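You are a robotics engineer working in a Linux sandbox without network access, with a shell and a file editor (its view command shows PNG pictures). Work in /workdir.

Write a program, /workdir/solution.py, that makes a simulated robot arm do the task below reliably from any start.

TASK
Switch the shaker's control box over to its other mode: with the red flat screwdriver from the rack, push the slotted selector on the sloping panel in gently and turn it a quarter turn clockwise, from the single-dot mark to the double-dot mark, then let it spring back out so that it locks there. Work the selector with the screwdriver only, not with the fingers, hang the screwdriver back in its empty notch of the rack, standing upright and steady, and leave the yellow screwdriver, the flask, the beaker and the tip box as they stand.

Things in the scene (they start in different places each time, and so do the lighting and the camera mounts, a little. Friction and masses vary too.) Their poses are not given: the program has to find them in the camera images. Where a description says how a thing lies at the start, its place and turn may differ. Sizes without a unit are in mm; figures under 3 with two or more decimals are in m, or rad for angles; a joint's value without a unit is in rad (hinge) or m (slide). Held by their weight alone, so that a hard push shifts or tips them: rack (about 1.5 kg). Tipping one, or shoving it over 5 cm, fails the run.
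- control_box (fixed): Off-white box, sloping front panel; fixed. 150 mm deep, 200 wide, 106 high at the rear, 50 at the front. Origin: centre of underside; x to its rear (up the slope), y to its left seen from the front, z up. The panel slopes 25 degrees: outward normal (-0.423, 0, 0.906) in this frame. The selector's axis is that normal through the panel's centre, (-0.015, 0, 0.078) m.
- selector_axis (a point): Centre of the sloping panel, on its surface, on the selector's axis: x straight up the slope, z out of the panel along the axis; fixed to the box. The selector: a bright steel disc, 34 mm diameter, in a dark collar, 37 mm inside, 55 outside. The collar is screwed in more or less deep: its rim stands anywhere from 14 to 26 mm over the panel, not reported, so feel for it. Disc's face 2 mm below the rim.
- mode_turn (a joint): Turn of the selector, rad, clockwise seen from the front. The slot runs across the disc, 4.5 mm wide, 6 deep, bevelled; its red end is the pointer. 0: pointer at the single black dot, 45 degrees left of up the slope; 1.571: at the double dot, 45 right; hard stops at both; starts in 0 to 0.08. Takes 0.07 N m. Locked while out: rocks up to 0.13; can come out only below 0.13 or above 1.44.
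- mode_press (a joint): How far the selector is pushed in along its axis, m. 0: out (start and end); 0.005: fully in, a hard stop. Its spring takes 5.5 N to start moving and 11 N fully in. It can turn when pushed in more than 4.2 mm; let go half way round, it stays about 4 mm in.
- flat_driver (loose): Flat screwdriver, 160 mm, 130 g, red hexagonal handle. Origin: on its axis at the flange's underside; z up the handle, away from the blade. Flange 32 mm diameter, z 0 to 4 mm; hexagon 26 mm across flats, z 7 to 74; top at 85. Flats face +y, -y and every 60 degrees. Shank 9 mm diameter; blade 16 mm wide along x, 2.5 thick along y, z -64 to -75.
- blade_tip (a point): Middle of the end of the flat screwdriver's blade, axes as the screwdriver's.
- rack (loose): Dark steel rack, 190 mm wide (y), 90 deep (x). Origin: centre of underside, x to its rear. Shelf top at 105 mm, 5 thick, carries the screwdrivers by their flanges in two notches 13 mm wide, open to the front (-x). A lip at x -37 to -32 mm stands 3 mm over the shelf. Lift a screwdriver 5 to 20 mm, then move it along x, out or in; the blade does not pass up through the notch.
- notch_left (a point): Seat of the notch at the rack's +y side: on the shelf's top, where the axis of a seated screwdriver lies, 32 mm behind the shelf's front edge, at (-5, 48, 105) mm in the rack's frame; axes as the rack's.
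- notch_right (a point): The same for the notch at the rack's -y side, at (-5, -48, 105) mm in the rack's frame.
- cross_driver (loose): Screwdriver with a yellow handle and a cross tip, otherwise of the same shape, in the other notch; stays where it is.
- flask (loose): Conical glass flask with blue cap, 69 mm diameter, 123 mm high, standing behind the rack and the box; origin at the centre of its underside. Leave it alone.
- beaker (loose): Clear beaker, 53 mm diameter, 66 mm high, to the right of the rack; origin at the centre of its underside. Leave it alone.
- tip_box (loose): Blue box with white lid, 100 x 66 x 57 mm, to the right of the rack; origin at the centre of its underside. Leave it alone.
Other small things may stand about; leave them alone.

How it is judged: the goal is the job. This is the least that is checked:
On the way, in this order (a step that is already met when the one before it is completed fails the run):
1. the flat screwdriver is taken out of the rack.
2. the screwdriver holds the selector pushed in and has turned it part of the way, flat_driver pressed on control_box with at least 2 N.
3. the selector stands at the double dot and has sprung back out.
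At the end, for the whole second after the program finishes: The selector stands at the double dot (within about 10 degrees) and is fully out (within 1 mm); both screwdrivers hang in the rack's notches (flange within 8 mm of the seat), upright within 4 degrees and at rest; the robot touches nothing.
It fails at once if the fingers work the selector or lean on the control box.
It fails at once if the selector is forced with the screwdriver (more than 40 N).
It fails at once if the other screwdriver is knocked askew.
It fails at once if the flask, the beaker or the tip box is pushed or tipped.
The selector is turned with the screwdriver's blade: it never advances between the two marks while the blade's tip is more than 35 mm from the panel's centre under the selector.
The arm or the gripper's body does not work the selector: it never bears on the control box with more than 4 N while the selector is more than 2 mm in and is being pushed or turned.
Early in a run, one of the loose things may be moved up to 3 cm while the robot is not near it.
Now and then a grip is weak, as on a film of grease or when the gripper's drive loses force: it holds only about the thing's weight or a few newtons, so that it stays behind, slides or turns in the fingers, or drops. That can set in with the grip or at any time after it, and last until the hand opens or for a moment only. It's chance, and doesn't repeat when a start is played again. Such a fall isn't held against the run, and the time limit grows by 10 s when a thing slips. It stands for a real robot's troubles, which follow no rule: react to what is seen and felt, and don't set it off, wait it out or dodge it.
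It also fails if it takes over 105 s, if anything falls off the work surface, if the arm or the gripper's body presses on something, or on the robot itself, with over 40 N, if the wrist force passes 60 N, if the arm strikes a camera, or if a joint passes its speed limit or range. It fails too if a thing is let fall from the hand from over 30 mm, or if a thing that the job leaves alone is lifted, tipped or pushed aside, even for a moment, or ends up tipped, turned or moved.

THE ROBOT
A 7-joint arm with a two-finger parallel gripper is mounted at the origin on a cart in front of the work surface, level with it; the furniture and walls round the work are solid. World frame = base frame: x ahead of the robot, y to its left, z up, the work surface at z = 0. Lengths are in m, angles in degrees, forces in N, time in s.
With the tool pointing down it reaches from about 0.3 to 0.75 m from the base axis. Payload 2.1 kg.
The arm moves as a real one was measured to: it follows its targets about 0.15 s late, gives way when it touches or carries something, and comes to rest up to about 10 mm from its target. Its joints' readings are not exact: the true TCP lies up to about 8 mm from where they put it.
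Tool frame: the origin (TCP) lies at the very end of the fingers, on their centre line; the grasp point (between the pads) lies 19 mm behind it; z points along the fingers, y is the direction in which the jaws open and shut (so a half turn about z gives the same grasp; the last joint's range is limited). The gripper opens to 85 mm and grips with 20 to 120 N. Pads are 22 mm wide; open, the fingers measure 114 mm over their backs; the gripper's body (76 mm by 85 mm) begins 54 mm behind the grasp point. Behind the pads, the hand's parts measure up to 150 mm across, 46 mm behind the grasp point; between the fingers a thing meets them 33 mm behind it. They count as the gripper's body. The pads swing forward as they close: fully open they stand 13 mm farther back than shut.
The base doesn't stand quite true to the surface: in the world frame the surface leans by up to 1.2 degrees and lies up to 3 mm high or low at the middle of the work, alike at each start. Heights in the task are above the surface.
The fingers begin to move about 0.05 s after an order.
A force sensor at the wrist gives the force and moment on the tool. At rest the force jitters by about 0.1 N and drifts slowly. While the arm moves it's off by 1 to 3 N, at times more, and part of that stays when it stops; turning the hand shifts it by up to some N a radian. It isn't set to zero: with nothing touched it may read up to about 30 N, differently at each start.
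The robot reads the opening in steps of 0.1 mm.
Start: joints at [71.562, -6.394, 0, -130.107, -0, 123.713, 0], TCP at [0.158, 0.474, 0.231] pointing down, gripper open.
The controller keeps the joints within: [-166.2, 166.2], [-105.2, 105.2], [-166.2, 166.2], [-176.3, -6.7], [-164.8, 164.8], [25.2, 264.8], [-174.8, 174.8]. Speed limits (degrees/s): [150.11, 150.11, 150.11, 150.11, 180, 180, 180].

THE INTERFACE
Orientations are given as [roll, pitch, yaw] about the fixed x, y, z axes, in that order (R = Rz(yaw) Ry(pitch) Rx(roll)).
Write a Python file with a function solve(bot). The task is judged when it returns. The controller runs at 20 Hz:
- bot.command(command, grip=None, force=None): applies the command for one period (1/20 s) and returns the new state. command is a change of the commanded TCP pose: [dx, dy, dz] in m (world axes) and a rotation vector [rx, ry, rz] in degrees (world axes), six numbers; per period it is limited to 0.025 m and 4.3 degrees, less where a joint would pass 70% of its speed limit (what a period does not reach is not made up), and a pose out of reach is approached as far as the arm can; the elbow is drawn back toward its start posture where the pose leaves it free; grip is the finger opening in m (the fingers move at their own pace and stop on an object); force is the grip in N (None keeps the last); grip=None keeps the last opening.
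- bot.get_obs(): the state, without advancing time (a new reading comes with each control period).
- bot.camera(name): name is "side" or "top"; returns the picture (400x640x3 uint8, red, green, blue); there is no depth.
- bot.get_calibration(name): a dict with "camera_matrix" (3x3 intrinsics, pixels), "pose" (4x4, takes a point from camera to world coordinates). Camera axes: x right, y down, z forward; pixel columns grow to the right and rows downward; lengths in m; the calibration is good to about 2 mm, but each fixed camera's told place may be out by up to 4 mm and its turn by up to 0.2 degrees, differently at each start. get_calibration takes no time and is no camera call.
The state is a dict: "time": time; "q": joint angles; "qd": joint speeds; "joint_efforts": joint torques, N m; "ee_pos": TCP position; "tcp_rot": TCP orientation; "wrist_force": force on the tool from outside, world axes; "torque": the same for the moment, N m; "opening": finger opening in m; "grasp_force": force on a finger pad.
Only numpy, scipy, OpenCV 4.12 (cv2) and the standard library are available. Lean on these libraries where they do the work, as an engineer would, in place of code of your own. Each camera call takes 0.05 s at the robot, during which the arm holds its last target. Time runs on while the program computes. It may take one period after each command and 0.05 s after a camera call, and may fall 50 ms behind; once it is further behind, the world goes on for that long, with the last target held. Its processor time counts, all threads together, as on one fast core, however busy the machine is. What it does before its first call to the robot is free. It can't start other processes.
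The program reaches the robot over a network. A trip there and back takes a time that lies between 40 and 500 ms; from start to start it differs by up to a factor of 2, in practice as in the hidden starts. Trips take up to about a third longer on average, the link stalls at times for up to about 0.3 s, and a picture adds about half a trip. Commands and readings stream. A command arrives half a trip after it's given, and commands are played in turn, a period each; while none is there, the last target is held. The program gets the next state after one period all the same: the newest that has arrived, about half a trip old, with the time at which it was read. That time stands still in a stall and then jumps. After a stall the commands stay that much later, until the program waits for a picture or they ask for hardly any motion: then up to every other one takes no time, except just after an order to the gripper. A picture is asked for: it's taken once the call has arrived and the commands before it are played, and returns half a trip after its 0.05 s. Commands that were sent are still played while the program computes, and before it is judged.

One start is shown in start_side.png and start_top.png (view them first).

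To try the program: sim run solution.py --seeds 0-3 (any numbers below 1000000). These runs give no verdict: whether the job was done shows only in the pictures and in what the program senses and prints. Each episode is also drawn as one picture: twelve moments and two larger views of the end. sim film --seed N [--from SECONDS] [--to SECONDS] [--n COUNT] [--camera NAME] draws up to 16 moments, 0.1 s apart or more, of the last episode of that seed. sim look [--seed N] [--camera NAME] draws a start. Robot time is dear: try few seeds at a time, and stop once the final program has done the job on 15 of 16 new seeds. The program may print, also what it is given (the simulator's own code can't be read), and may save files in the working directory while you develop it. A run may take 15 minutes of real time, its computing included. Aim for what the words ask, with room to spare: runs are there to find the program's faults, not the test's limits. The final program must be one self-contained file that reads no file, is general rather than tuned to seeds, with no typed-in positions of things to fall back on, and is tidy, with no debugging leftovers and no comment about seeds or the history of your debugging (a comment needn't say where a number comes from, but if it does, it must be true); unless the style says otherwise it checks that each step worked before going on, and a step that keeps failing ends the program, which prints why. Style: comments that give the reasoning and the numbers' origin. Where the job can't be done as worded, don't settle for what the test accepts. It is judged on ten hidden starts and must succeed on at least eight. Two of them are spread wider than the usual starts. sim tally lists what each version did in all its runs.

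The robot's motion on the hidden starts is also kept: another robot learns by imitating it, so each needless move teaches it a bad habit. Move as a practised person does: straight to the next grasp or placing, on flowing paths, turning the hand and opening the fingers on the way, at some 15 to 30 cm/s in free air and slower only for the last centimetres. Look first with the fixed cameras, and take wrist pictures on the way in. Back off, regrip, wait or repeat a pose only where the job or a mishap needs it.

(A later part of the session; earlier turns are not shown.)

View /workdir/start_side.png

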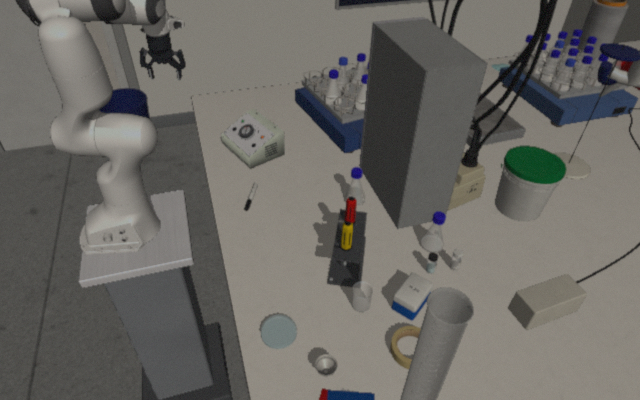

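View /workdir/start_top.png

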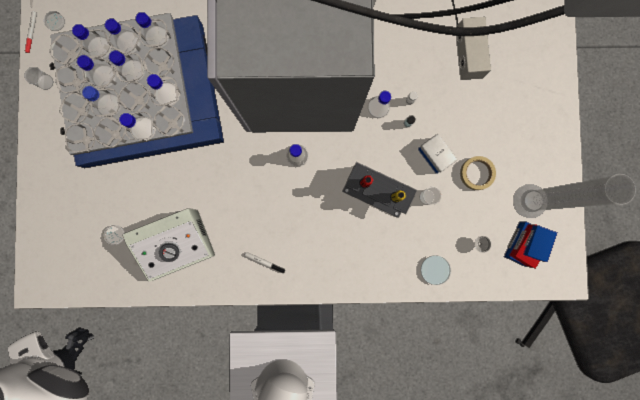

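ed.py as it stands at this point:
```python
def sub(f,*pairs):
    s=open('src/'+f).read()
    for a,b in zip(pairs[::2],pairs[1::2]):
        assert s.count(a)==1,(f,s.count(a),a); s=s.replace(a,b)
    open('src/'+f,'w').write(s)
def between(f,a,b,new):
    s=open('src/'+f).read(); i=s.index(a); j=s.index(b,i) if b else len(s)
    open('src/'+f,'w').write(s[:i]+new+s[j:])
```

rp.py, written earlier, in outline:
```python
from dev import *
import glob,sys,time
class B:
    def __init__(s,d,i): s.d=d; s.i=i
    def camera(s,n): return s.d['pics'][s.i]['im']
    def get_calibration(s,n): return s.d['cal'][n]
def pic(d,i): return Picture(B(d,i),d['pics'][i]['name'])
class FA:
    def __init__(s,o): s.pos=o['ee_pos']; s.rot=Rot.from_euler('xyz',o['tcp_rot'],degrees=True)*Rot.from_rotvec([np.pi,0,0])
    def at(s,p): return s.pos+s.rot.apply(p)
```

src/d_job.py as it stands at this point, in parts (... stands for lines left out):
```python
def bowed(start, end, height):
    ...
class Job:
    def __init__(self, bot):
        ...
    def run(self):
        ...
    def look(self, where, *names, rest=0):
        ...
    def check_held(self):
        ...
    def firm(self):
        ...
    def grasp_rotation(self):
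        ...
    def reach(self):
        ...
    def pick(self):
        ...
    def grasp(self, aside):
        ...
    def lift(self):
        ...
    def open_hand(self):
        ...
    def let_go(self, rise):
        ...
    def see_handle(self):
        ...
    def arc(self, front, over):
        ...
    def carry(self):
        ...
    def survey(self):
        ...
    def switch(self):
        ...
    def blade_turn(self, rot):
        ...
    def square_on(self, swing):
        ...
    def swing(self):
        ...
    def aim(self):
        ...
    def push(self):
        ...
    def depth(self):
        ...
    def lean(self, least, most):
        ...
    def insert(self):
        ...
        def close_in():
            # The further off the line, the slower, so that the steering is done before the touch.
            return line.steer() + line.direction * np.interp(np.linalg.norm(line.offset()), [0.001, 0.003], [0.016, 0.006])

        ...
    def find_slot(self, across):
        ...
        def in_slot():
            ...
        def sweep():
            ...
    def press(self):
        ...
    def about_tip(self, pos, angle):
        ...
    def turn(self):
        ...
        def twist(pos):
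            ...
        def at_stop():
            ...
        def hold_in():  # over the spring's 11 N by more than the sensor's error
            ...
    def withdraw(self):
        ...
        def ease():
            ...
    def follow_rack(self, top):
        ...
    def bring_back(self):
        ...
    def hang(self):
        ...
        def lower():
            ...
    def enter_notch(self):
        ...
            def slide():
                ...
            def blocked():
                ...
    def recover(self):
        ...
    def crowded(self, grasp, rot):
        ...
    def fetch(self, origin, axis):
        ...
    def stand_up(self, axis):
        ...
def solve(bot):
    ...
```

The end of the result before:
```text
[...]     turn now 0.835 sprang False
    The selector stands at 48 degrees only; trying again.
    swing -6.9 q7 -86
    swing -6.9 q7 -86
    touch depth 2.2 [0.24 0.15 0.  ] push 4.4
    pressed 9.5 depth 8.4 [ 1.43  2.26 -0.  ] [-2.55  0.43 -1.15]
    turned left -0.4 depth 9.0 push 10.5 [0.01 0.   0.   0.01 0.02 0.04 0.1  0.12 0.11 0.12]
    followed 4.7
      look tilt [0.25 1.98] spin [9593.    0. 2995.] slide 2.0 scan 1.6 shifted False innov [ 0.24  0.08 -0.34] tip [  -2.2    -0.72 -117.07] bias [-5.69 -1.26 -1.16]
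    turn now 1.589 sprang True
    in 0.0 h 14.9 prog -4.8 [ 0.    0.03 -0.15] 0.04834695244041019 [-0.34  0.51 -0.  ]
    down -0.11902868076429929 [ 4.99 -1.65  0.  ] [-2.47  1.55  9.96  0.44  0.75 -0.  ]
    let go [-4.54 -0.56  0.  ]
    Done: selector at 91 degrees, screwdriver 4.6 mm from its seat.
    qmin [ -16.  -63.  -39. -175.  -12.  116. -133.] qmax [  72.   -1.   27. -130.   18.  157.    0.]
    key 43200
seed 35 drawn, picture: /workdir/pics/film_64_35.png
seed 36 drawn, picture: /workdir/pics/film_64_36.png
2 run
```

```bash
cd /workdir; cat > e7.py <<'EOF'
from ed import *
sub('d_job.py','''            return line.steer() + line.direction * np.interp(np.linalg.norm(line.offset()), [0.001, 0.003], [0.016, 0.006])''',
'''            speed = np.interp(np.linalg.norm(line.offset()), [0.001, 0.003], [0.016, 0.006])
            return line.steer() + speed * line.direction''')
EOF
python3 e7.py; cat src/a_base.py src/b_held.py src/c_arm.py src/d_job.py | grep -v '#DBG$' > solution.py; wc solution.py; sed -n '/the job$/,$p' solution.py
```

```text
 1302  8096 64485 solution.py
# ---------------------------------------------------------------- the job

def bowed(start, end, height):
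    """A corner for the way between two places that takes the hand round the base, not past it."""
    middle = (start + end)[:2] / 2
    radius = (np.linalg.norm(start[:2]) + np.linalg.norm(end[:2])) / 2
    return np.r_[middle * radius / np.linalg.norm(middle), height]


class Job:
    def __init__(self, bot):
        self.arm = Arm(bot)
        self.start, self.start_rot = self.arm.pos, self.arm.rot
        self.backgrounds = self.arm.look("top", "side")
        self.top = self.backgrounds[0]  # the latest picture from above
        self.rack = Rack(*self.backgrounds)
        self.selector = Selector(*self.backgrounds)
        self.switched = False
        # Each grip renews these: the hand's pose at the seat, and how the screwdriver lies in the hand.
        self.seat_by_joints, self.hang_rot = self.rack.seat - HAND_ERROR, self.grasp_rotation()
        self.shank, self.grasp_tilt, self.held = SHANK, 0.0, None
        self.line = None  # the selector's axis, while the blade is on it

    def run(self):
        """One round does the job. The rack also serves to renew a grip that has slipped."""
        self.reach()
        for _ in range(4):
            try:
                self.pick()
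                if not self.switched:
                    self.carry()
                    self.switch()
                    self.bring_back()
                self.hang()
                self.let_go(rise=self.switched)
            except Dropped:
                print("The screwdriver slipped out of the hand.")
                self.recover()
            if self.switched and self.rack.seated:
                return
        raise Failed("the screwdriver does not sit in its notch" if self.switched
                     else "the selector does not reach the double dot")

    def look(self, where, *names, rest=0):
        pictures = self.arm.look(*names, rest=rest)
        for picture in pictures:
            picture.shift = where.shifts[picture.name]
        return pictures

    def check_held(self):
        if self.arm.state["opening"] < 0.015:
            raise Dropped

    @property
    def firm(self):
        """Whether the pads press with their full force, and lie on whole flats: then they read 25 mm."""
        state = self.arm.state
        return state["grasp_force"] > 0.75 * GRIP_FORCE and 0.0245 < state["opening"] < 0.027

    # ---- taking the screwdriver

    def grasp_rotation(self):
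        """Pads on the pair of flats that lets the side camera see between the fingers."""
        sight = self.rack.handle - self.backgrounds[1].eye
        view = np.arctan2(sight[1], sight[0])
        return turn_z(view + wrap(self.rack.hexagon - view, 60 * DEG))

    def reach(self):
        """Go over the handle, and see that it is still where it was."""
        arm, rack = self.arm, self.rack
        hover = rack.seat + HOVER_Z * Z - HAND_ERROR
        points = [bowed(arm.goal, hover, 0.29), hover + 0.05 * Z, hover]
        arm.move(points, [0.3, 0.3, 0.15], rot=self.hang_rot, turning=(0, 0.8), grip=OPEN)
        side, = self.look(rack, "side", rest=4)
        seen = rack.handle, rack.hexagon
        moved = rack.find_again(side)
        if moved is None:
            raise Failed("cannot see the red screwdriver in the rack")
        if moved > 0.004:  # a side picture alone is good to 3 mm
            rack.shift_with_handle(side)
        else:
            rack.handle, rack.hexagon = seen  # two cameras are better than one

    def pick(self):
        # A second miss may mean that the pads catch the handle with their edges only.
        for attempt, aside in enumerate([0, 0, -0.006, 0.006, 0]):
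            if self.grasp(aside) and self.lift():
                self.shank, self.held = SHANK, Held(self.grasp_tilt)
                return
            print("The grip is not sound; gripping again.")
            self.let_go(rise=attempt == 1)
        raise Failed("the screwdriver stays behind in the rack")

    def grasp(self, aside):
        """Close on the flats; returns whether the opening shows that the pads lie on them."""
        arm, rack = self.arm, self.rack
        rot = self.grasp_rotation()
        rot = arm.goal_rot * turn_z(wrap(heading(rot) - heading(arm.goal_rot), 60 * DEG))
        target = rack.handle + GRASP_Z * Z + aside * rot.apply(X) - HAND_ERROR
        arm.tare(1)
        # Motion alone reads as 3 N or so; 10 N is a finger on the handle's top.
        if not arm.approach(TCP, target, -Z, 0.16, 0, rot=rot, turning=(0, 0.6), stop=lambda: arm.load()[2] > 10):
            arm.move([arm.goal + 0.06 * Z], [0.2])
            return False
        # Close lightly at first and yield, so that the handle is not dragged off its seat.
        for opening in np.linspace(OPEN, 0.034, 6)[1:]:
            arm.step(grip=opening, force=20)
        arm.tare(1)
        line = Line(arm, SHANK, arm.at(SHANK), Z)
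        arm.feel(line.give, lambda: arm.states[-3]["grasp_force"] > 10 or arm.state["opening"] < 0.02, 0.8, grip=0)
        opening = arm.state["opening"]
        if not 0.023 < opening < 0.0272:  # 26 mm on the flats; 27.2 is 5 degrees off them
            return False
        arm.feel(line.give, lambda: False, 0.15, force=GRIP_FORCE)
        self.hang_rot = arm.goal_rot
        self.grasp_tilt = arm.rot.inv().apply(UP)[0]
        self.seat_by_joints = arm.at(SHANK) + rack.seat - rack.handle
        return True

    def lift(self):
        """Raise the flange over the lip; returns whether the side camera saw the handle come along."""
        arm, rack, start = self.arm, self.rack, self.arm.goal
        # The joints reverse here and lose about 4 mm of the rise; that also presses the shank to
        # the notch's end, so the lift leans outward.
        arm.move([start + 0.019 * Z - 0.006 * rack.inward], [0.08])
        side, = self.look(rack, "side", rest=4)
        expected = rack.seat + arm.at(SHANK) - self.seat_by_joints
        hidden = hand_model(side, expected + GRASP_Z * Z, arm.rot)[:1]
        halfway = np.r_[expected[:2], (expected[2] + rack.seat[2]) / 2]
        seen, _ = fit_handle(side, side.red, halfway, hidden=hidden)
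        # Split what is seen into a rise and a shift square to the line of sight.
        sight = seen - side.eye
        square = np.cross(sight, Z) / np.linalg.norm(sight[:2])
        shift, rise, _ = np.linalg.solve(np.c_[square, Z, sight], seen - expected)
        if rise > -0.009 and self.firm:  # left behind, it would be 15 mm lower than expected
            self.seat_by_joints = self.seat_by_joints - shift * square  # closing may have drawn it off its seat
            return True
        arm.move([start], [0.05])
        return False

    def open_hand(self):
        for opening in np.linspace(0.03, OPEN, 7):  # not in one jerk, which could rock the handle
            self.arm.step(grip=opening, force=20)

    def let_go(self, rise):
        """Open, perhaps rise off the handle, and see how it stands."""
        arm = self.arm
        self.open_hand()
        if rise:
            arm.move([np.r_[arm.goal[:2], self.rack.seat[2] + HOVER_Z + 0.005]], [0.2])
        if not self.see_handle():
            raise Dropped

    def see_handle(self):
        """Look how the released screwdriver stands in its notch; returns whether it is there."""
        side, = self.look(self.rack, "side", rest=3)
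        if self.rack.find_again(side) is None:
            return False
        self.rack.settle_in_notch(side)
        return True

    def arc(self, front, over):
        """Corners of the way between the rack's front and a place over the selector.

        The blade passes over the shelf and the box, and over the yellow handle only if that
        stands in the way.
        """
        run, other = (over - front)[:2], (self.rack.other - front)[:2]
        miss = np.linalg.norm(other - run * np.clip(other @ run / (run @ run), 0, 1))
        height = 0.365 if miss < 0.075 else 0.3
        axis = self.selector.axis
        return [np.r_[front[:2], height], over + axis * max(0.04, (height - 0.02 - over[2]) / axis[2])]

    def carry(self):
        """Out of the notch and on, in one sweep, to the place for a look over the selector."""
        arm, selector, out = self.arm, self.selector, -self.rack.inward
        # At this turn of the hand neither its fingers nor its camera hide the handle.
        rot = selector.rot * turn_z(105 * DEG)
        over = selector.centre + selector.axis * (STANDOFF + GRASP_Z - TIP[2])
        front = arm.goal + 0.055 * out
        points = [arm.goal + 0.03 * out, front, *self.arc(front, over), over]
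        arm.move(points, [0.07, 0.12, 0.3, 0.3, 0.15], rot=rot, turning=(0.5, 0.92), stop=self.check_held)

    # ---- working the selector

    def survey(self):
        """Look at the screwdriver over the selector; returns whether it has shifted in the hand."""
        self.check_held()
        pictures = self.look(self.selector, "top", "side", rest=6)
        self.top = pictures[0]
        return self.held.see(self.arm, pictures, self.backgrounds)

    def switch(self):
        """Work the selector while this grip serves."""
        selector = self.selector
        self.survey()
        for _ in range(2):
            if not self.aim():
                return
            if self.insert():
                self.press()
                self.turn()
            sprang = self.withdraw()
            if not sprang:  # the handle may have twisted between the pads
                self.held.misfits *= 0.05
            shifted = self.survey()
            selector.turn = selector.read_turn(self.top)
            # It comes out past 1.44 only, and the picture reads the turn to about 0.04.
            self.switched = selector.turn > (1.4 if sprang else 1.5)
            if self.switched:
                return
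            print(f"The selector stands at {selector.turn / DEG:.0f} degrees only; trying again.")
            if shifted or not self.firm:
                return

    def blade_turn(self, rot):
        """The turn of the selector at which its slot would be in line with the blade, modulo pi."""
        return 45 * DEG - heading(self.selector.rot.inv() * rot * self.held.rot)

    def square_on(self, swing):
        """The hand along the selector's axis, turned clockwise by swing from where it is."""
        rot = self.selector.rot
        return rot * turn_z(heading(rot.inv() * self.arm.goal_rot) - swing)

    def swing(self):
        """The clockwise turn of the hand, as the last joint counts, that lines the blade up with the slot."""
        swing = wrap(self.selector.turn - self.blade_turn(self.arm.rot), np.pi)
        last_joint = self.arm.state["q"][6] + swing / DEG
        # Its range ends at 175 degrees, and the quarter turn with the blade's play is still to come.
        return swing + np.pi * (int(last_joint < -165) - int(last_joint > 60))

    def aim(self):
        """Bring the blade in line with the slot; returns whether the grip still serves."""
        for _ in range(2):
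            if self.held.usable and abs(self.swing()) > 15 * DEG:
                # The tip is not on the hand's axis, so it takes another look after turning.
                self.arm.move([self.arm.goal], [0.29], rot=self.square_on(self.swing()))
                self.survey()
        return self.held.usable

    def push(self):
        return self.arm.load()[:3] @ self.selector.axis

    def depth(self):
        """How far the tip is below the disc's face, less what the push has sunk the disc."""
        return self.line.progress() - np.clip((self.push() - 5.5) / 1100, 0, 0.005)

    def lean(self, least, most):
        """Velocity along the axis that brings the push into a range; the arm yields about 1 mm per N."""
        push = self.push()
        return self.line.direction * np.clip(0.0022 * (np.clip(push, least, most) - push), -0.015, 0.01)

    def insert(self):
        """Set the blade into the slot; returns whether it is in."""
        arm, selector, held = self.arm, self.selector, self.held
        self.line = line = Line(arm, held.tip, selector.face - held.bias, -selector.axis)
        rot = self.square_on(self.swing())
        arm.approach(held.tip, line.point + 0.012 * selector.axis, line.direction, 0.12, 0.02, rot=rot)

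        def close_in():
            # The further off the line, the slower, so that the steering is done before the touch.
            speed = np.interp(np.linalg.norm(line.offset()), [0.001, 0.003], [0.016, 0.006])
            return line.steer() + speed * line.direction

        arm.feel(close_in, lambda: line.progress() > -0.007, 2)
        arm.tare()
        arm.feel(close_in, lambda: self.push() > 2 or line.progress() > 0.035, 6)
        if self.push() <= 2:
            return False
        slot = selector.rot * turn_z(45 * DEG - selector.turn)
        return self.find_slot(slot.apply(Y))

    def find_slot(self, across):
        """If the blade stands on the face, slide it to and fro across the slot until it drops in."""
        arm, line = self.arm, self.line
        centre, landing = line.point, self.depth()

        def in_slot():
            # The slot is 6 mm deep. Depth can be misjudged, but a wall cannot: on the face,
            # friction holds the blade back with only a fifth of the push.
            wall = abs(arm.side_force(line.focus) @ across) > 1 + 0.35 * max(self.push(), 4)
            return wall or self.depth() > min(landing + 0.0035, 0.0035)

        def sweep():
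            # Stiff joints do not let the blade fall: where the push fades, stop and follow it down.
            return line.steer(0.007 if self.push() > 1.5 else 0) + self.lean(4, 4)

        if arm.feel(lambda: line.steer() + self.lean(3.5, 3.5), in_slot, 0.4):
            return True
        for reach in np.copysign(1, -line.offset() @ across) * np.array([0.0035, -0.0035, 0.007, -0.007]):
            line.point = centre + reach * across
            arm.feel(sweep, lambda: in_slot() or abs(line.offset() @ across) < 0.001, 3)
            if in_slot():
                return True
        return False

    def press(self):
        arm, line = self.arm, self.line
        # 11 N takes the selector to its stop; what is still on its way adds about 3 N.
        arm.feel(lambda: line.give() + 0.011 * line.direction, lambda: self.push() > 9.5, 5)

    def about_tip(self, pos, angle):
        """The hand's pose turned clockwise about the blade."""
        arm = self.arm
        rot = Rotation.from_rotvec(-angle * self.selector.axis) * arm.goal_rot
        return pos + arm.goal_rot.apply(self.held.tip) - rot.apply(self.held.tip), rot

    def turn(self):
        """Turn until the blade's angle, or a rise of the moment, says that the selector is at its stop."""
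        arm, line = self.arm, self.line
        start = self.selector.turn + wrap(self.blade_turn(arm.rot) - self.selector.turn, np.pi)
        left = 90 * DEG + PLAY - start
        rate, torques = 0.0, []

        def twist(pos):
            nonlocal left, rate
            # Up to 45 degrees/s, and down to 8 for the last 2 degrees before the hard stop.
            rate = min(45 * DEG, rate + 60 * DEG * TICK, np.sqrt((8 * DEG) ** 2 + 120 * DEG * max(left - 2 * DEG, 0)))
            left -= rate * TICK
            torques.append(arm.load()[3:] @ arm.rot.apply(Z))
            return self.about_tip(pos, rate * TICK)

        def at_stop():
            # The sensor's zero wanders as the hand turns, so only a quick rise counts.
            rise = torques[-1] - np.median(torques[-12:]) if torques else 0
            return left <= 0 or rise > (0.08 if left < 7 * DEG else 0.3)

        def hold_in():  # over the spring's 11 N by more than the sensor's error
            return line.give() + self.lean(13.5, 18)

        arm.feel(hold_in, at_stop, 6, turn=twist)
        arm.feel(hold_in, lambda: False, 0.15)  # the arm is this far behind its target

    def withdraw(self):
        """Let the selector come out; returns whether its spring was felt to follow the blade."""
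        arm, line, axis = self.arm, self.line, self.selector.axis
        bottom, followed = line.progress(), [0.0]

        def ease():
            if self.push() > 4:
                followed.append(bottom - line.progress())
            return line.give() + 0.025 * axis

        # Turning back by half the play frees the blade without taking the selector along.
        arm.feel(ease, lambda: False, 0.3, turn=lambda pos: self.about_tip(pos, -PLAY / 2 / 6))
        arm.feel(ease, lambda: line.progress() < max(bottom - 0.007, 0.002), 2.5)
        over = self.selector.centre + STANDOFF * axis - self.held.bias - arm.goal_rot.apply(self.held.tip)
        arm.move([arm.goal + 0.015 * axis, over], [0.1, 0.15])
        return max(followed) > 0.003  # its stroke is 5 mm, and 1 mm if it is caught between the marks

    # ---- hanging it back

    def follow_rack(self, top):
        """The rack may have been moved while the arm was away."""
        seat = self.rack.seat
        top.shift = self.rack.shifts["top"]
        self.rack.shift_with_yellow(top)
        self.seat_by_joints = self.seat_by_joints + self.rack.seat - seat

    def bring_back(self):
        """Carry the screwdriver, upright, to just in front of its notch."""
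        arm, held, rack = self.arm, self.held, self.rack
        self.follow_rack(self.top)
        inward = rack.inward
        # Tilts read up to 2 degrees off, and slides hold the joints' error; more than that is a slip.
        tilt = held.tilt[1] - self.grasp_tilt
        swing = Rotation.from_rotvec((tilt if abs(tilt) > 3 * DEG else 0) * Y)
        self.shank = PADS + swing.apply(SHANK - PADS + beyond(held.slide - 0.004, 0.004) * Z)
        rot = self.hang_rot * swing.inv()
        end = self.seat_by_joints + 0.017 * Z - 0.046 * inward - rot.apply(self.shank)
        front = end - 0.02 * inward
        points = [*self.arc(front, arm.goal)[::-1], front, end]
        arm.move(points, [0.3, 0.3, 0.2, 0.04], rot=rot, turning=(0, 0.65), end_speed=0.015, stop=self.check_held)

    def hang(self):
        """Into the notch, and down until the shelf takes the weight."""
        arm = self.arm
        line = Line(arm, self.shank, np.r_[self.enter_notch()[:2], self.seat_by_joints[2]], -Z)

        def lower():
            return line.follow() - np.interp(line.progress(), [-0.014, -0.008], [0.035, 0.015]) * Z

        arm.feel(lower, lambda: arm.load()[2] > 2 or line.progress() > 0.02, 4)

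    def enter_notch(self):
        """Slide the shank in, gently: 5 N against the shelf can tip the rack. Returns the way's end."""
        arm, inward = self.arm, self.rack.inward
        sideways = np.cross(Z, inward)
        target = self.seat_by_joints - 0.0015 * inward
        arm.feel(lambda: 0.008 * inward, lambda: arm.measured_speed() < 0.03, 0.8)
        height = np.clip(arm.at(self.shank)[2] - target[2], 0.012, 0.02)
        arm.tare()
        for shift in np.array([0, 1, -1, 2, -2]) * 0.005:
            line = Line(arm, self.shank, target + height * Z + shift * sideways, inward)

            def slide():
                # Slow at the mouth, 36 mm before the seat, and slower still while off the line.
                speed = np.interp(line.progress(), [-0.036, -0.03, -0.016, -0.006], [0.014, 0.035, 0.035, 0.012])
                aligned = np.interp(abs(line.offset() @ sideways), [0.001, 0.003], [1, 0.15])
                return line.follow() + speed * aligned * inward

            def blocked():
                return arm.side_force(self.shank) @ inward < -1.8

            # The arm's lag, and the joints reversing for the way down, add the last 6 mm.
            arm.feel(slide, lambda: blocked() or line.progress() > -0.006, 8)
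            if line.progress() > -0.01:
                return line.point
            arm.move([arm.goal - 0.016 * inward], [0.08])
            arm.feel(lambda: 0 * Z, lambda: False, 0.4)
            self.check_held()
        raise Failed("the shank does not go into its notch")

    # ---- after a drop

    def recover(self):
        """Get the screwdriver to stand in its notch again, with the open hand above it."""
        arm, rack = self.arm, self.rack
        for _ in range(2):
            self.open_hand()
            # From where it started, the arm hides nothing from the cameras.
            points = [np.r_[arm.goal[:2], 0.36], bowed(arm.goal, self.start, 0.36), self.start + 0.05 * Z]
            arm.move(points, [0.2, 0.3, 0.3], rot=self.start_rot, turning=(0.3, 1))
            top, = self.look(rack, "top", rest=4)
            self.follow_rack(top)
            try:
                if not any(np.linalg.norm(p - rack.seat) < 0.02 for p in handle_blobs(top, top.red)):
                    self.stand_up(self.fetch(*find_fallen(top, self.backgrounds[0])))
                break
            except Dropped:
                continue
        else:
            raise Failed("the fallen screwdriver cannot be held")
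        hover = rack.seat + HOVER_Z * Z - HAND_ERROR
        points = [np.r_[arm.goal[:2], 0.3], bowed(arm.goal, hover, 0.3), hover + 0.06 * Z, hover]
        arm.move(points, [0.2, 0.3, 0.3, 0.15], rot=self.hang_rot, turning=(0.2, 0.9))
        if not self.see_handle():
            raise Failed("the screwdriver did not stay in the rack")

    def crowded(self, grasp, rot):
        """Whether the leaning hand would touch the rack, the box or the blue things, or leave the open bench."""
        top, rack, selector = self.backgrounds[0], self.rack, self.selector
        hand = grasp + rot.apply([[0, 0.04, 0], [0, -0.04, 0], [0, 0.07, 0.08], [0, -0.07, 0.08]])
        on_rack = np.abs((hand - (rack.seat + rack.other) / 2) @ np.c_[rack.inward, np.cross(Z, rack.inward)])
        on_box = np.abs(turn_z(-selector.yaw).apply(hand - selector.centre)[:, :2] - [0.015, 0])
        blue = top.blobs(top.rgb[..., 2] - top.rgb[..., 0] > 50, 0.09, 20, 2000)  # the flask's cap, the tip box
        wrist = grasp + rot.apply(0.3 * Z)
        return ((on_rack < [0.055, 0.1]).all(axis=1).any() or (on_box < [0.08, 0.105]).all(axis=1).any()
                or any(np.linalg.norm((hand - p)[:, :2], axis=1).min() < 0.045 for p in blue)
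                or wrist[0] > 0.65)  # tall apparatus stands where the reach ends, at 0.75 m

    def fetch(self, origin, axis):
        """Pick the screwdriver up from the surface; returns its axis in the hand's frame.

        Lying and hanging are a quarter turn apart. The hand shares that out: it leans up to 30
        degrees towards the handle's end here, and the rest at the rack.
        """
        arm = self.arm
        grasp = origin + 0.045 * axis
        yaw = np.arctan2(-axis[1], -axis[0])
        rots = [Rotation.from_euler("ZY", [yaw, -lean * DEG]) for lean in (30, 15)]
        rot = next((r for r in rots if not self.crowded(grasp, r)), None)
        if rot is None:
            raise Failed("the screwdriver has fallen where the hand has no room")
        if abs(wrap(yaw - np.arctan2(grasp[1], grasp[0]), 2 * np.pi)) > 145 * DEG:  # the last joint's range ends
            rot = rot * turn_z(np.pi)
        above = grasp + 0.05 * Z
        points = [above + 0.25 * Z, above + 0.1 * Z, above]
        arm.move(points, [0.3, 0.25, 0.1], rot=rot, turning=(0, 0.6), grip=0.055)
        line = Line(arm, 0.008 * Z, grasp, -Z)
        arm.feel(lambda: 0 * Z, lambda: arm.measured_speed() < 0.02, 1)
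        arm.tare()
        arm.feel(lambda: line.steer() - 0.025 * Z, lambda: arm.load()[2] > 3 or line.progress() > 0.02, 5)
        if line.progress() < -0.015:
            raise Failed("something is in the way of the fallen screwdriver")
        # The finger ends are on the surface; they swing 4 mm forward as they close.
        floor = arm.pos[2]
        arm.feel(lambda: 0.03 * Z, lambda: arm.pos[2] > floor + 0.0005, 1)
        arm.feel(lambda: 0 * Z, lambda: arm.states[-4]["grasp_force"] > 30, 1.2, grip=0, force=GRIP_FORCE)
        self.check_held()
        origin = np.r_[origin[:2], floor + 0.006]
        self.shank = arm.rot.inv().apply(origin - arm.pos) * [1, 0, 1]
        return arm.rot.inv().apply(axis) * [1, 0, 1]

    def stand_up(self, axis):
        """Hang the fetched screwdriver up, the hand leaning away from the yellow one."""
        arm, rack = self.arm, self.rack
        away = turn_z(100 * DEG if rack.seat[1] > rack.other[1] else -115 * DEG).apply(X)
        rot = Rotation.align_vectors([Z, away], [axis, Z], weights=[np.inf, 1])[0]
        end = self.seat_by_joints + 0.02 * Z - 0.06 * rack.inward - rot.apply(self.shank)
        front = end - 0.015 * rack.inward
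        points = [arm.goal + 0.1 * Z, np.r_[arm.goal[:2], 0.36], np.r_[front[:2], 0.36], front + 0.1 * Z, front, end]
        arm.move(points, [0.15, 0.25, 0.25, 0.2, 0.1, 0.04], rot=rot, turning=(0.2, 0.6), stop=self.check_held)
        # The joints' error is another in this posture, so the top camera shows the way to the notch.
        top, = self.look(rack, "top", rest=6)
        expected = rack.seat + arm.at(self.shank) - self.seat_by_joints
        places = [p for p in handle_blobs(top, top.red, expected[2]) if np.linalg.norm(p - expected) < 0.03]
        if places:
            self.seat_by_joints = self.seat_by_joints + expected - fit_handle(top, top.red, places[0])[0]
        self.hang()
        self.open_hand()
        arm.move([arm.goal + arm.goal_rot.apply(0.06 * Z)], [0.15])


def solve(bot):
    try:
        job = Job(bot)
        job.run()
    except Failed as reason:
        print("Stopped:", reason)
    else:
        turn, off = job.selector.turn / DEG, 1000 * np.linalg.norm(job.rack.handle - job.rack.seat)
        print(f"Done: selector at {turn:.0f} degrees, screwdriver {off:.1f} mm from its seat.")
```

```bash
cd /workdir; cat > e8.py <<'EOF'
from ed import *
sub('d_job.py','''            if self.insert():
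                self.press()
                self.turn()''','''            if self.insert() and self.press():
                self.turn()''',
'''    def press(self):
        arm, line = self.arm, self.line
''','''    def press(self):
        """Push the selector in; returns whether the push built up."""
        arm, line = self.arm, self.line
''',
'''        arm.feel(lambda: line.give() + 0.011 * line.direction, lambda: self.push() > 9.5, 5)
        print('pressed %.1f depth %.1f'%(self.push(), line.progress()*1e3), self.slot.inv().apply(line.offset())*1e3, arm.side_force(line.focus)) #DBG
''','''        return arm.feel(lambda: line.give() + 0.011 * line.direction, lambda: self.push() > 9.5, 4.5)
''',
'''            if not self.aim():
                return
''','''            if not self.aim():
                print("The screwdriver has shifted in the fingers; gripping again.")
                return
''')
EOF
python3 e8.py; cat > t14.py <<'EOF'
from rp import *
import copy
np.set_printoptions(precision=1,suppress=True,linewidth=200)
V={'dark':np.array([.65,.65,.65]),'bright':np.array([1.25,1.25,1.25]),'warm':np.array([1.1,1,.85]),'cold':np.array([.85,.95,1.1])}
E={k:[] for k in V}; med=[]
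def run(d):
    top,side=pic(d,0),pic(d,1); r=Rack(top,side); s=Selector(top,side)
    I=[i for i,p in enumerate(d['pics']) if i>1 and p['name']=='top' and p['tag'] in('switch','aim')]
    h=Held(0.0); i=I[0]; T,S=pic(d,i),pic(d,i+1); S.shift=s.shifts['side']; T.shift=s.shifts['top']; a=FA(d['pics'][i+1]['obs']); h.see(a,[T,S],[top,side])
    return r.seat*1e3,r.hexagon/DEG,s.face*1e3,s.turn/DEG,(a.at(h.tip)+h.bias-s.face)*1e3,np.argmin(h.misfits)
for f in sorted(glob.glob('data/[rmh][1345]_*.pkl')):
    if f[5:7]=='r1': continue
    d=pickle.load(open(f,'rb'))
    if not any(p['tag']=='switch' for p in d['pics']): continue
    b=run(d); med.append(np.median(d['pics'][0]['im'][150:280,150:480].reshape(-1,3),axis=0))
    for k,g in V.items():
        e=dict(d,pics=[dict(p,im=np.uint8(np.clip(p['im']*g,0,255))) for p in d['pics']])
        try: c=run(e)
        except Exception as x: print(f,k,'FAIL',repr(x),med[-1]); continue
        v=[np.linalg.norm(c[0]-b[0]),abs(wrap(c[1]-b[1],60)),np.linalg.norm(c[2]-b[2]),abs(c[3]-b[3]),np.linalg.norm(c[4]-b[4]),c[5]!=b[5]]; E[k].append(v)
        if v[4]>2 or v[5] or v[0]>2: print(f,k,np.array(v),med[-1])
for k in V: print(k,len(E[k]),np.max(E[k],0))
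print(np.min(med,0),np.max(med,0))
EOF
OMP_NUM_THREADS=1 python3 t14.py
```

```text
data/r4_46148.pkl warm [0.  0.6 0.1 0.  2.  0. ] [193. 186. 176.]
data/r5_44361.pkl dark [0.  1.5 0.1 0.1 2.7 0. ] [194. 183. 169.]
data/r5_44361.pkl warm [0.1 1.6 0.  0.1 3.6 0. ] [194. 183. 169.]
data/r5_44361.pkl cold [0.  1.1 0.  0.2 3.6 0. ] [194. 183. 169.]
dark 27 [0.4 1.5 0.2 1.  2.7 0. ]
bright 27 [0.2 1.4 0.2 1.1 1.6 0. ]
warm 27 [0.2 1.6 0.2 1.4 3.6 0. ]
cold 27 [0.2 1.1 0.3 1.4 3.6 0. ]
[178. 169. 151.] [203. 197. 198.]
```

```bash
cd /workdir; cat src/a_base.py src/b_held.py src/c_arm.py src/d_job.py | grep -v '#DBG$' > solution.py; grep -n 'DBG\|dbg\|seed' solution.py; awk 'length>120' solution.py; sed -n '/^class Held/,/^class Arm/p' solution.py; sim run solution.py --seeds 100-107
```

```text
class Held:
    """Where the blade is, from the joints' readings and the looks at the selector.

    The tip lies at pos + rot * tip + bias: tip is fixed in the hand, and bias (the joints' error
    against the cameras) is fixed in the room. A Kalman filter tells them apart as the hand turns.
    """

    SPINS = np.array([0, 60, 120]) * DEG  # the pads lie on two flats, so the blade points one of three ways

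    def __init__(self, tilt):
        self.misfits = np.zeros(3)  # of each spin, summed over the looks
        self.tilt, self.slide = np.array([0, tilt]), 0.0
        self.tip, self.bias = SHANK + TIP, np.zeros(3)
        self.covariance = np.diag([0.005, 0.0007, 0.003, 0.005, 0.005, 0.005]) ** 2
        self.seen = False

    @property
    def rot(self):
        """The screwdriver's frame in the hand's."""
        return Rotation.from_rotvec(np.r_[self.tilt, 0]) * turn_z(self.SPINS[np.argmin(self.misfits)])

    def measure(self, arm, pictures, backgrounds):
        """The screwdriver's origin in the room, and its tilt in the hand."""
        rot = arm.rot * self.rot
        expected = arm.at(self.tip) + self.bias - rot.apply(TIP)
        origin = find_held(pictures, expected, rot)
        if origin is None:
            raise Dropped
        tilt = find_tilt(pictures, backgrounds, arm.rot, origin, self.tilt[1], (origin - expected) @ arm.rot.apply(X))
        # A wrong spin usually misfits by 2000 or more; one that is that far behind is not tried again.
        rivals = np.flatnonzero(self.misfits < self.misfits.min() + 2000)
        poses, costs = fit_held(pictures, backgrounds, arm.rot, origin, tilt, self.SPINS[rivals])
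        self.misfits[rivals] += costs - costs.min()
        pose = poses[np.argmin(self.misfits[rivals])]
        return pose[:3], pose[3:]

    def see(self, arm, pictures, backgrounds):
        """Take in a look; returns whether the screwdriver has shifted since the last one."""
        origin, tilt = self.measure(arm, pictures, backgrounds)
        lean = Rotation.from_rotvec(np.r_[tilt, 0])
        slide = (arm.rot * lean).inv().apply(origin - arm.at(PADS))[2] - (SHANK - PADS)[2]
        shifted = self.seen and (abs(tilt[1] - self.tilt[1]) > 4 * DEG or abs(slide - self.slide) > 0.005)
        if shifted or not self.seen:  # start afresh; a slide under 5 mm may as well be the joints' error
            self.tilt, self.slide, self.seen = tilt, slide, True
            self.tip = PADS + lean.apply(SHANK + TIP - PADS + beyond(slide, 0.005) * Z)
            self.covariance[:3] = self.covariance[:, :3] = 0
            self.covariance[:3, :3] = np.diag([0.005, 0.0007, 0.003]) ** 2
        surprise = origin + (arm.rot * lean).apply(TIP) - arm.at(self.tip) - self.bias
        sensitivity = np.hstack([arm.rot.as_matrix(), np.eye(3)])
        self.covariance += 0.0007 ** 2 * np.diag([0, 0, 0, 1, 1, 1])
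        spread = sensitivity @ self.covariance @ sensitivity.T + 0.0005 ** 2 * np.eye(3)
        gain = self.covariance @ sensitivity.T @ np.linalg.inv(spread)
        self.tip, self.bias = self.tip + gain[:3] @ surprise, self.bias + gain[3:] @ surprise
        self.covariance -= gain @ sensitivity @ self.covariance
        return shifted

    @property
    def usable(self):
        """Whether it still lies well enough in the fingers to push and turn with."""
        return abs(self.tilt[1]) < 7 * DEG and -0.012 < self.slide < 0.02


# ---------------------------------------------------------------- the arm

class Arm:
seed 100: ran (31.87 s, 0.32 s of it while the program computed)
  peaks (forces smoothed over 0.04 s; joint_speed as a share of its limit): {'wrist_N': 21.91, 'joint_speed': 0.34}
  printed:
    Done: selector at 89 degrees, screwdriver 3.2 mm from its seat.
seed 101: ran (32.01 s, 0.4 s of it while the program computed)
  peaks (forces smoothed over 0.04 s; joint_speed as a share of its limit): {'wrist_N': 20.16, 'joint_speed': 0.37}
  printed:
    Done: selector at 89 degrees, screwdriver 2.2 mm from its seat.
seed 102: ran (33.13 s, 0.33 s of it while the program computed)
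  peaks (forces smoothed over 0.04 s; joint_speed as a share of its limit): {'wrist_N': 17.63, 'joint_speed': 0.36}
  printed:
    Done: selector at 89 degrees, screwdriver 1.4 mm from its seat.
seed 103: ran (30.94 s, 0.39 s of it while the program computed)
  peaks (forces smoothed over 0.04 s; joint_speed as a share of its limit): {'wrist_N': 21.82, 'joint_speed': 0.46}
  printed:
    Done: selector at 90 degrees, screwdriver 2.7 mm from its seat.
seed 104: ran (35.88 s, 0.46 s of it while the program computed)
  peaks (forces smoothed over 0.04 s; joint_speed as a share of its limit): {'wrist_N': 24.12, 'joint_speed': 0.33}
  printed:
    The grip is not sound; gripping again.
    Done: selector at 90 degrees, screwdriver 1.6 mm from its seat.
seed 105: ran (31.52 s, 0.41 s of it while the program computed)
  peaks (forces smoothed over 0.04 s; joint_speed as a share of its limit): {'wrist_N': 21.42, 'joint_speed': 0.5}
  printed:
    Done: selector at 90 degrees, screwdriver 1.5 mm from its seat.
seed 106: ran (33.73 s, 0.51 s of it while the program computed)
  peaks (forces smoothed over 0.04 s; joint_speed as a share of its limit): {'wrist_N': 20.92, 'joint_speed': 0.46}
  printed:
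    Done: selector at 89 degrees, screwdriver 2.7 mm from its seat.
seed 107: ran (34.23 s, 0.52 s of it while the program computed)
  peaks (forces smoothed over 0.04 s; joint_speed as a share of its limit): {'wrist_N': 20.99, 'joint_speed': 0.35}
  printed:
    Done: selector at 90 degrees, screwdriver 3.1 mm from its seat.
seed 100 drawn, picture: /workdir/pics/film_72_100.png
seed 101 drawn, picture: /workdir/pics/film_72_101.png
seed 102 drawn, picture: /workdir/pics/film_72_102.png
seed 103 drawn, picture: /workdir/pics/film_72_103.png
seed 104 drawn, picture: /workdir/pics/film_72_104.png
seed 105 drawn, picture: /workdir/pics/film_72_105.png
seed 106 drawn, picture: /workdir/pics/film_72_106.png
seed 107 drawn, picture: /workdir/pics/film_72_107.png
8 run
```

```bash
cd /workdir; sim run solution.py --seeds 108-115; sim tally | tail -4
```

View /workdir/pics/film_72_104.png

```text
seed 108: ran (30.02 s, 0.37 s of it while the program computed)
  peaks (forces smoothed over 0.04 s; joint_speed as a share of its limit): {'wrist_N': 18.44, 'joint_speed': 0.38}
  printed:
    Done: selector at 91 degrees, screwdriver 1.7 mm from its seat.
seed 109: ran (31.62 s, 0.32 s of it while the program computed)
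  peaks (forces smoothed over 0.04 s; joint_speed as a share of its limit): {'wrist_N': 21.77, 'joint_speed': 0.32}
  printed:
    Done: selector at 90 degrees, screwdriver 0.6 mm from its seat.
seed 110: ran (34.23 s, 0.54 s of it while the program computed)
  peaks (forces smoothed over 0.04 s; joint_speed as a share of its limit): {'wrist_N': 21.77, 'joint_speed': 0.36}
  printed:
    Done: selector at 87 degrees, screwdriver 0.9 mm from its seat.
seed 111: ran (35.16 s, 0.52 s of it while the program computed)
  peaks (forces smoothed over 0.04 s; joint_speed as a share of its limit): {'wrist_N': 24.16, 'joint_speed': 0.38}
  printed:
    Done: selector at 89 degrees, screwdriver 1.5 mm from its seat.
seed 112: ran (34.51 s, 0.47 s of it while the program computed)
  peaks (forces smoothed over 0.04 s; joint_speed as a share of its limit): {'wrist_N': 21.03, 'joint_speed': 0.48}
  printed:
    Done: selector at 89 degrees, screwdriver 1.7 mm from its seat.
seed 113: ran (27.84 s, 0.4 s of it while the program computed)
  peaks (forces smoothed over 0.04 s; joint_speed as a share of its limit): {'wrist_N': 21.93, 'joint_speed': 0.47}
  printed:
    Done: selector at 91 degrees, screwdriver 5.6 mm from its seat.
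seed 114: ran (33.51 s, 0.54 s of it while the program computed)
  peaks (forces smoothed over 0.04 s; joint_speed as a share of its limit): {'wrist_N': 25.47, 'joint_speed': 0.4}
  printed:
    Done: selector at 89 degrees, screwdriver 3.0 mm from its seat.
seed 115: ran (33.85 s, 0.42 s of it while the program computed)
  peaks (forces smoothed over 0.04 s; joint_speed as a share of its limit): {'wrist_N': 22.23, 'joint_speed': 0.35}
  printed:
    Done: selector at 90 degrees, screwdriver 0.7 mm from its seat.
seed 108 drawn, picture: /workdir/pics/film_80_108.png
seed 109 drawn, picture: /workdir/pics/film_80_109.png
seed 110 drawn, picture: /workdir/pics/film_80_110.png
seed 111 drawn, picture: /workdir/pics/film_80_111.png
seed 112 drawn, picture: /workdir/pics/film_80_112.png
seed 113 drawn, picture: /workdir/pics/film_80_113.png
seed 114 drawn, picture: /workdir/pics/film_80_114.png
seed 115 drawn, picture: /workdir/pics/film_80_115.png
8 run
version 14, run_m1.py: 3 runs, on seeds 32-34; peak wrist force 25 N, highest fall 0 mm, largest shift of a thing to be left alone 0 mm
version 15, run_n1.py: 1 runs, on seeds 28; peak wrist force 10 N, highest fall 0 mm, largest shift of a thing to be left alone 1 mm
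version 16, run_h1.py: 2 runs, on seeds 35-36; peak wrist force 24 N, highest fall 0 mm, largest shift of a thing to be left alone 1 mm
version 17, solution.py as it stands: 16 runs, on seeds 100-115; peak wrist force 26 N, highest fall 1 mm, largest shift of a thing to be left alone 1 mm
```

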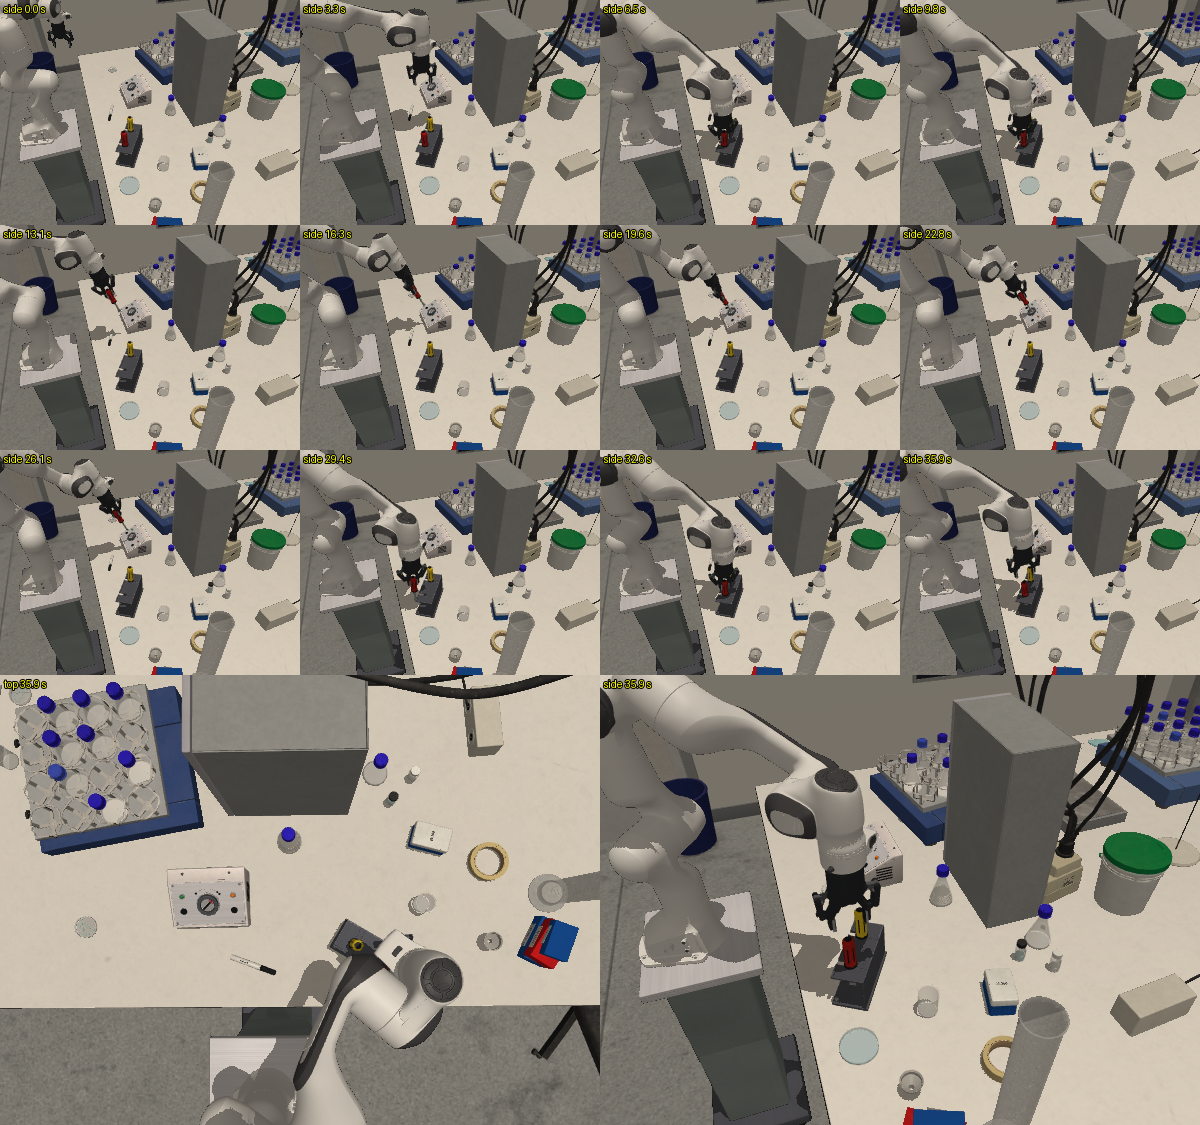

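```bash
cd /workdir; cat > t15.py <<'EOF'
import cv2,glob,numpy as np
T=[]
for s in range(100,116):
    im=cv2.imread(sorted(glob.glob('pics/film_*_%d.png'%s))[-1]); top=im[675:,:600].astype(int); side=im[675:,600:].astype(int)
    m=((top[...,2]-top[...,1]>35)&(top[...,2]-top[...,0]>35)&(abs(top[...,1]-top[...,0])<22)); m[:150]=0; m[:,300:]=0; m[330:]=0
    y,x=np.median(np.argwhere(m),0).astype(int) if m.any() else (230,200)
    a=cv2.resize(im[675+y-38:675+y+38,x-45:x+45],(270,228),interpolation=cv2.INTER_CUBIC)
    m=((side[...,2]-side[...,1]>40)&(abs(side[...,1]-side[...,0])<15)); m[:150]=0; m[330:]=0; m[:,400:]=0
    y,x=np.median(np.argwhere(m),0).astype(int)
    b=cv2.resize(im[675+y-55:675+y+59,600+x-45:600+x+45],(180,228),interpolation=cv2.INTER_CUBIC)
    t=np.hstack([a,b]); cv2.putText(t,str(s),(4,18),0,.6,(0,0,255),2); T.append(t)
cv2.imwrite('pics/ends.png',np.vstack([np.hstack(T[i:i+4]) for i in range(0,16,4)]))
EOF
python3 t15.py; sim tally; sed -n 1,50p solution.py
```

View /workdir/pics/ends.png

```text
versions 1-5: 26 runs
version 6, run.py: 4 runs, on seeds 0-3; peak wrist force 21 N, highest fall 0 mm, largest shift of a thing to be left alone 0 mm
version 7, run.py: 8 runs, on seeds 4-11; peak wrist force 24 N, highest fall 0 mm, largest shift of a thing to be left alone 1 mm
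version 8, run.py: 12 runs, on seeds 12-23; peak wrist force 22 N, highest fall 0 mm, largest shift of a thing to be left alone 2 mm
version 9, run.py: 3 runs, on seeds 24-26; peak wrist force 23 N, highest fall 0 mm, largest shift of a thing to be left alone 0 mm
version 10, run_d1.py: 2 runs, on seeds 27-28; peak wrist force 41 N, highest fall 147 mm, largest shift of a thing to be left alone 2 mm
version 11, run_d2.py: 1 runs, on seeds 29; peak wrist force 4 N, highest fall 122 mm, largest shift of a thing to be left alone 1 mm
version 12, run_d3.py: 1 runs, on seeds 30; peak wrist force 23 N, highest fall 0 mm, largest shift of a thing to be left alone 2 mm
version 13, run_d4.py: 1 runs, on seeds 31; peak wrist force 20 N, highest fall 69 mm, largest shift of a thing to be left alone 0 mm
version 14, run_m1.py: 3 runs, on seeds 32-34; peak wrist force 25 N, highest fall 0 mm, largest shift of a thing to be left alone 0 mm
version 15, run_n1.py: 1 runs, on seeds 28; peak wrist force 10 N, highest fall 0 mm, largest shift of a thing to be left alone 1 mm
version 16, run_h1.py: 2 runs, on seeds 35-36; peak wrist force 24 N, highest fall 0 mm, largest shift of a thing to be left alone 1 mm
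version 17, solution.py as it stands: 16 runs, on seeds 100-115; peak wrist force 26 N, highest fall 1 mm, largest shift of a thing to be left alone 1 mm
"""Switch the shaker's control box to its other mode with the red flat screwdriver.

The fixed cameras find the rack and the selector. The screwdriver is gripped on two flats and
carried over the selector, where the cameras show how its blade lies in the hand; that also takes
out the joints' error. The blade is set into the slot, pushed in and turned by feel. A picture
confirms the pointer, the screwdriver is hung back by feel, and a last picture confirms that too.

Lengths are in m, angles in rad and forces in N, unless a comment says otherwise.
"""
import cv2
import numpy as np
from scipy.interpolate import BSpline
from scipy.optimize import least_squares
from scipy.spatial.transform import Rotation

cv2.setNumThreads(1)  # all threads' time is charged to the robot's clock

X, Y, Z = np.eye(3)
DEG = np.pi / 180
TICK = 0.05  # s, the controller's period

# From the task's description.
SHELF_Z = 0.105
NOTCH_Y = 0.048
PANEL_Z = 0.078
SLOPE = 25 * DEG
HANDLE_TOP = 0.085
TIP = np.array([0, 0, -0.075])  # in the screwdriver's frame
FLATS = Rotation.from_euler("z", np.arange(30, 360, 60)[:, None], degrees=True).as_matrix()  # x out of each flat

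# The grip. Points are in the hand's frame: origin at the fingers' ends, z up the arm.
GRASP_Z = 0.043  # fingers' ends over the flange: pads on the flats, handle's top 10 mm short of the palm
HOVER_Z = HANDLE_TOP + 0.04  # from here the fingers do not hide the handle from the side camera
OPEN = 0.064  # 17 mm to spare on each side of the handle's corners
GRIP_FORCE = 80  # ample for the 11 N push and the 0.07 N m turn
TCP = np.zeros(3)
PADS = np.array([0, 0, 0.017])  # middle of the pads' hold on the handle
SHANK = -GRASP_Z * Z  # where the shank meets the shelf
STANDOFF = 0.075  # tip over the panel for a look: both cameras then see it clear of the collar

# Measured on this robot.
UP = np.array([0, 0.021, 1])  # the surface's normal: screwdrivers taken from the rack lean 1.2 degrees to +y
HAND_ERROR = np.array([-0.003, 0.003, 0])  # true hand less its readings at the rack, the mean of pictured grips
PLAY = 11.5 * DEG  # how far the blade stands past the slot's line when the selector meets its stop


class Failed(Exception):
    """A step that cannot be completed; the message says why."""
```

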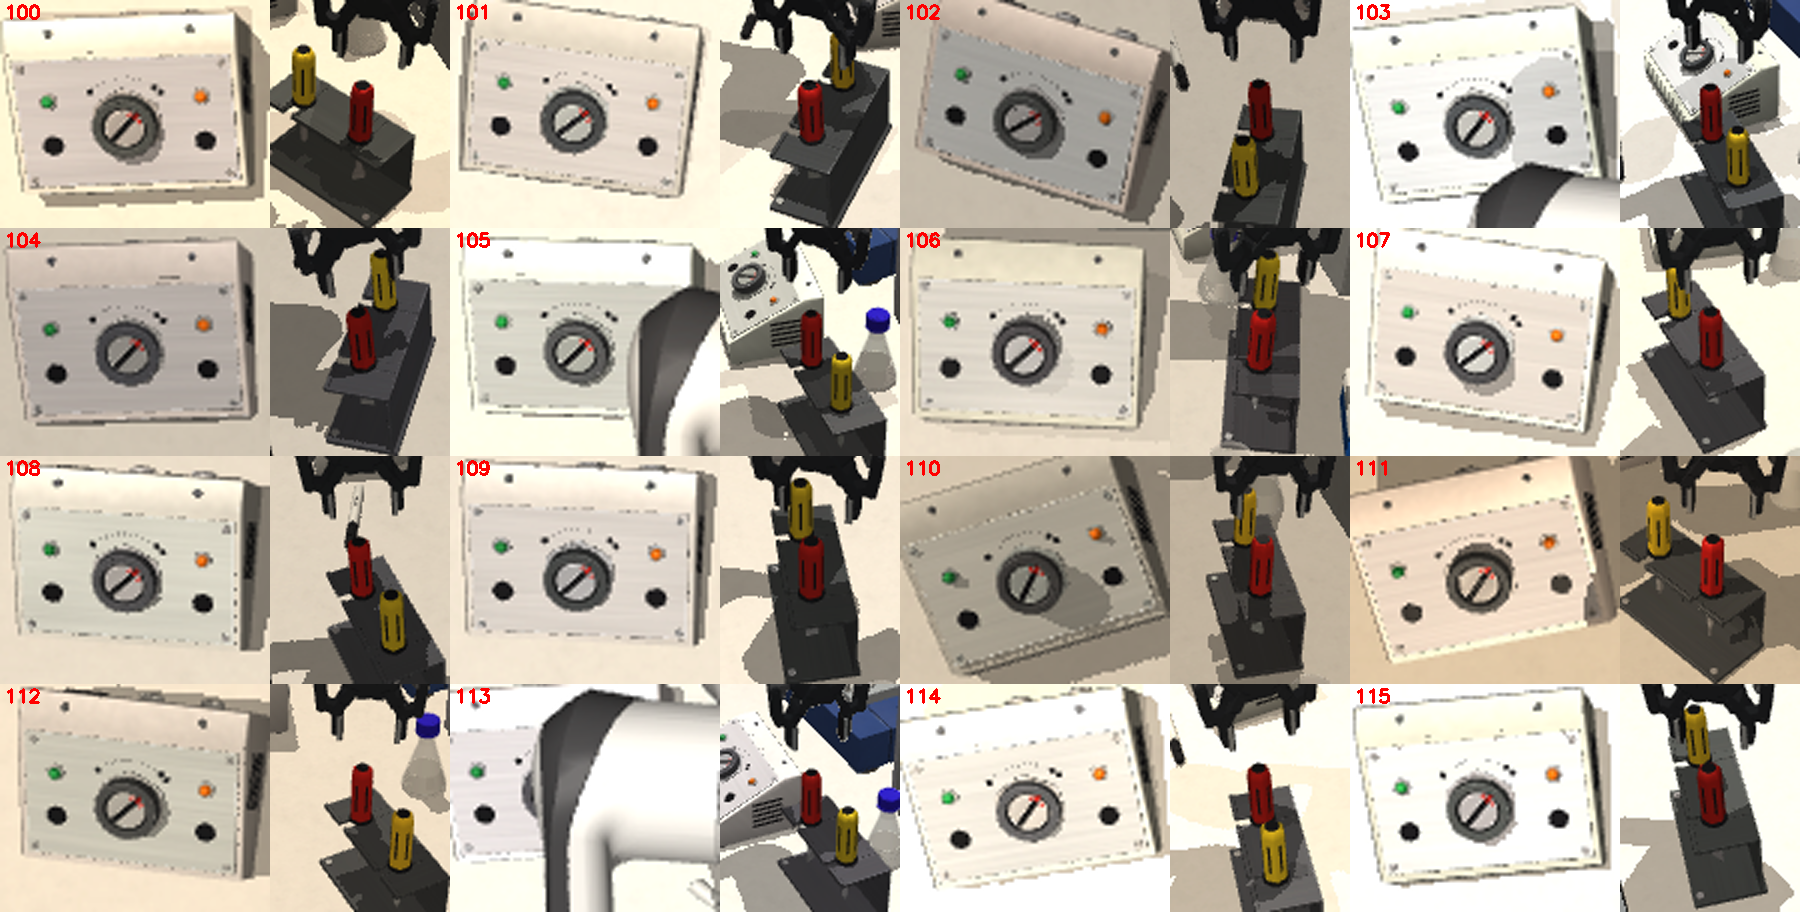

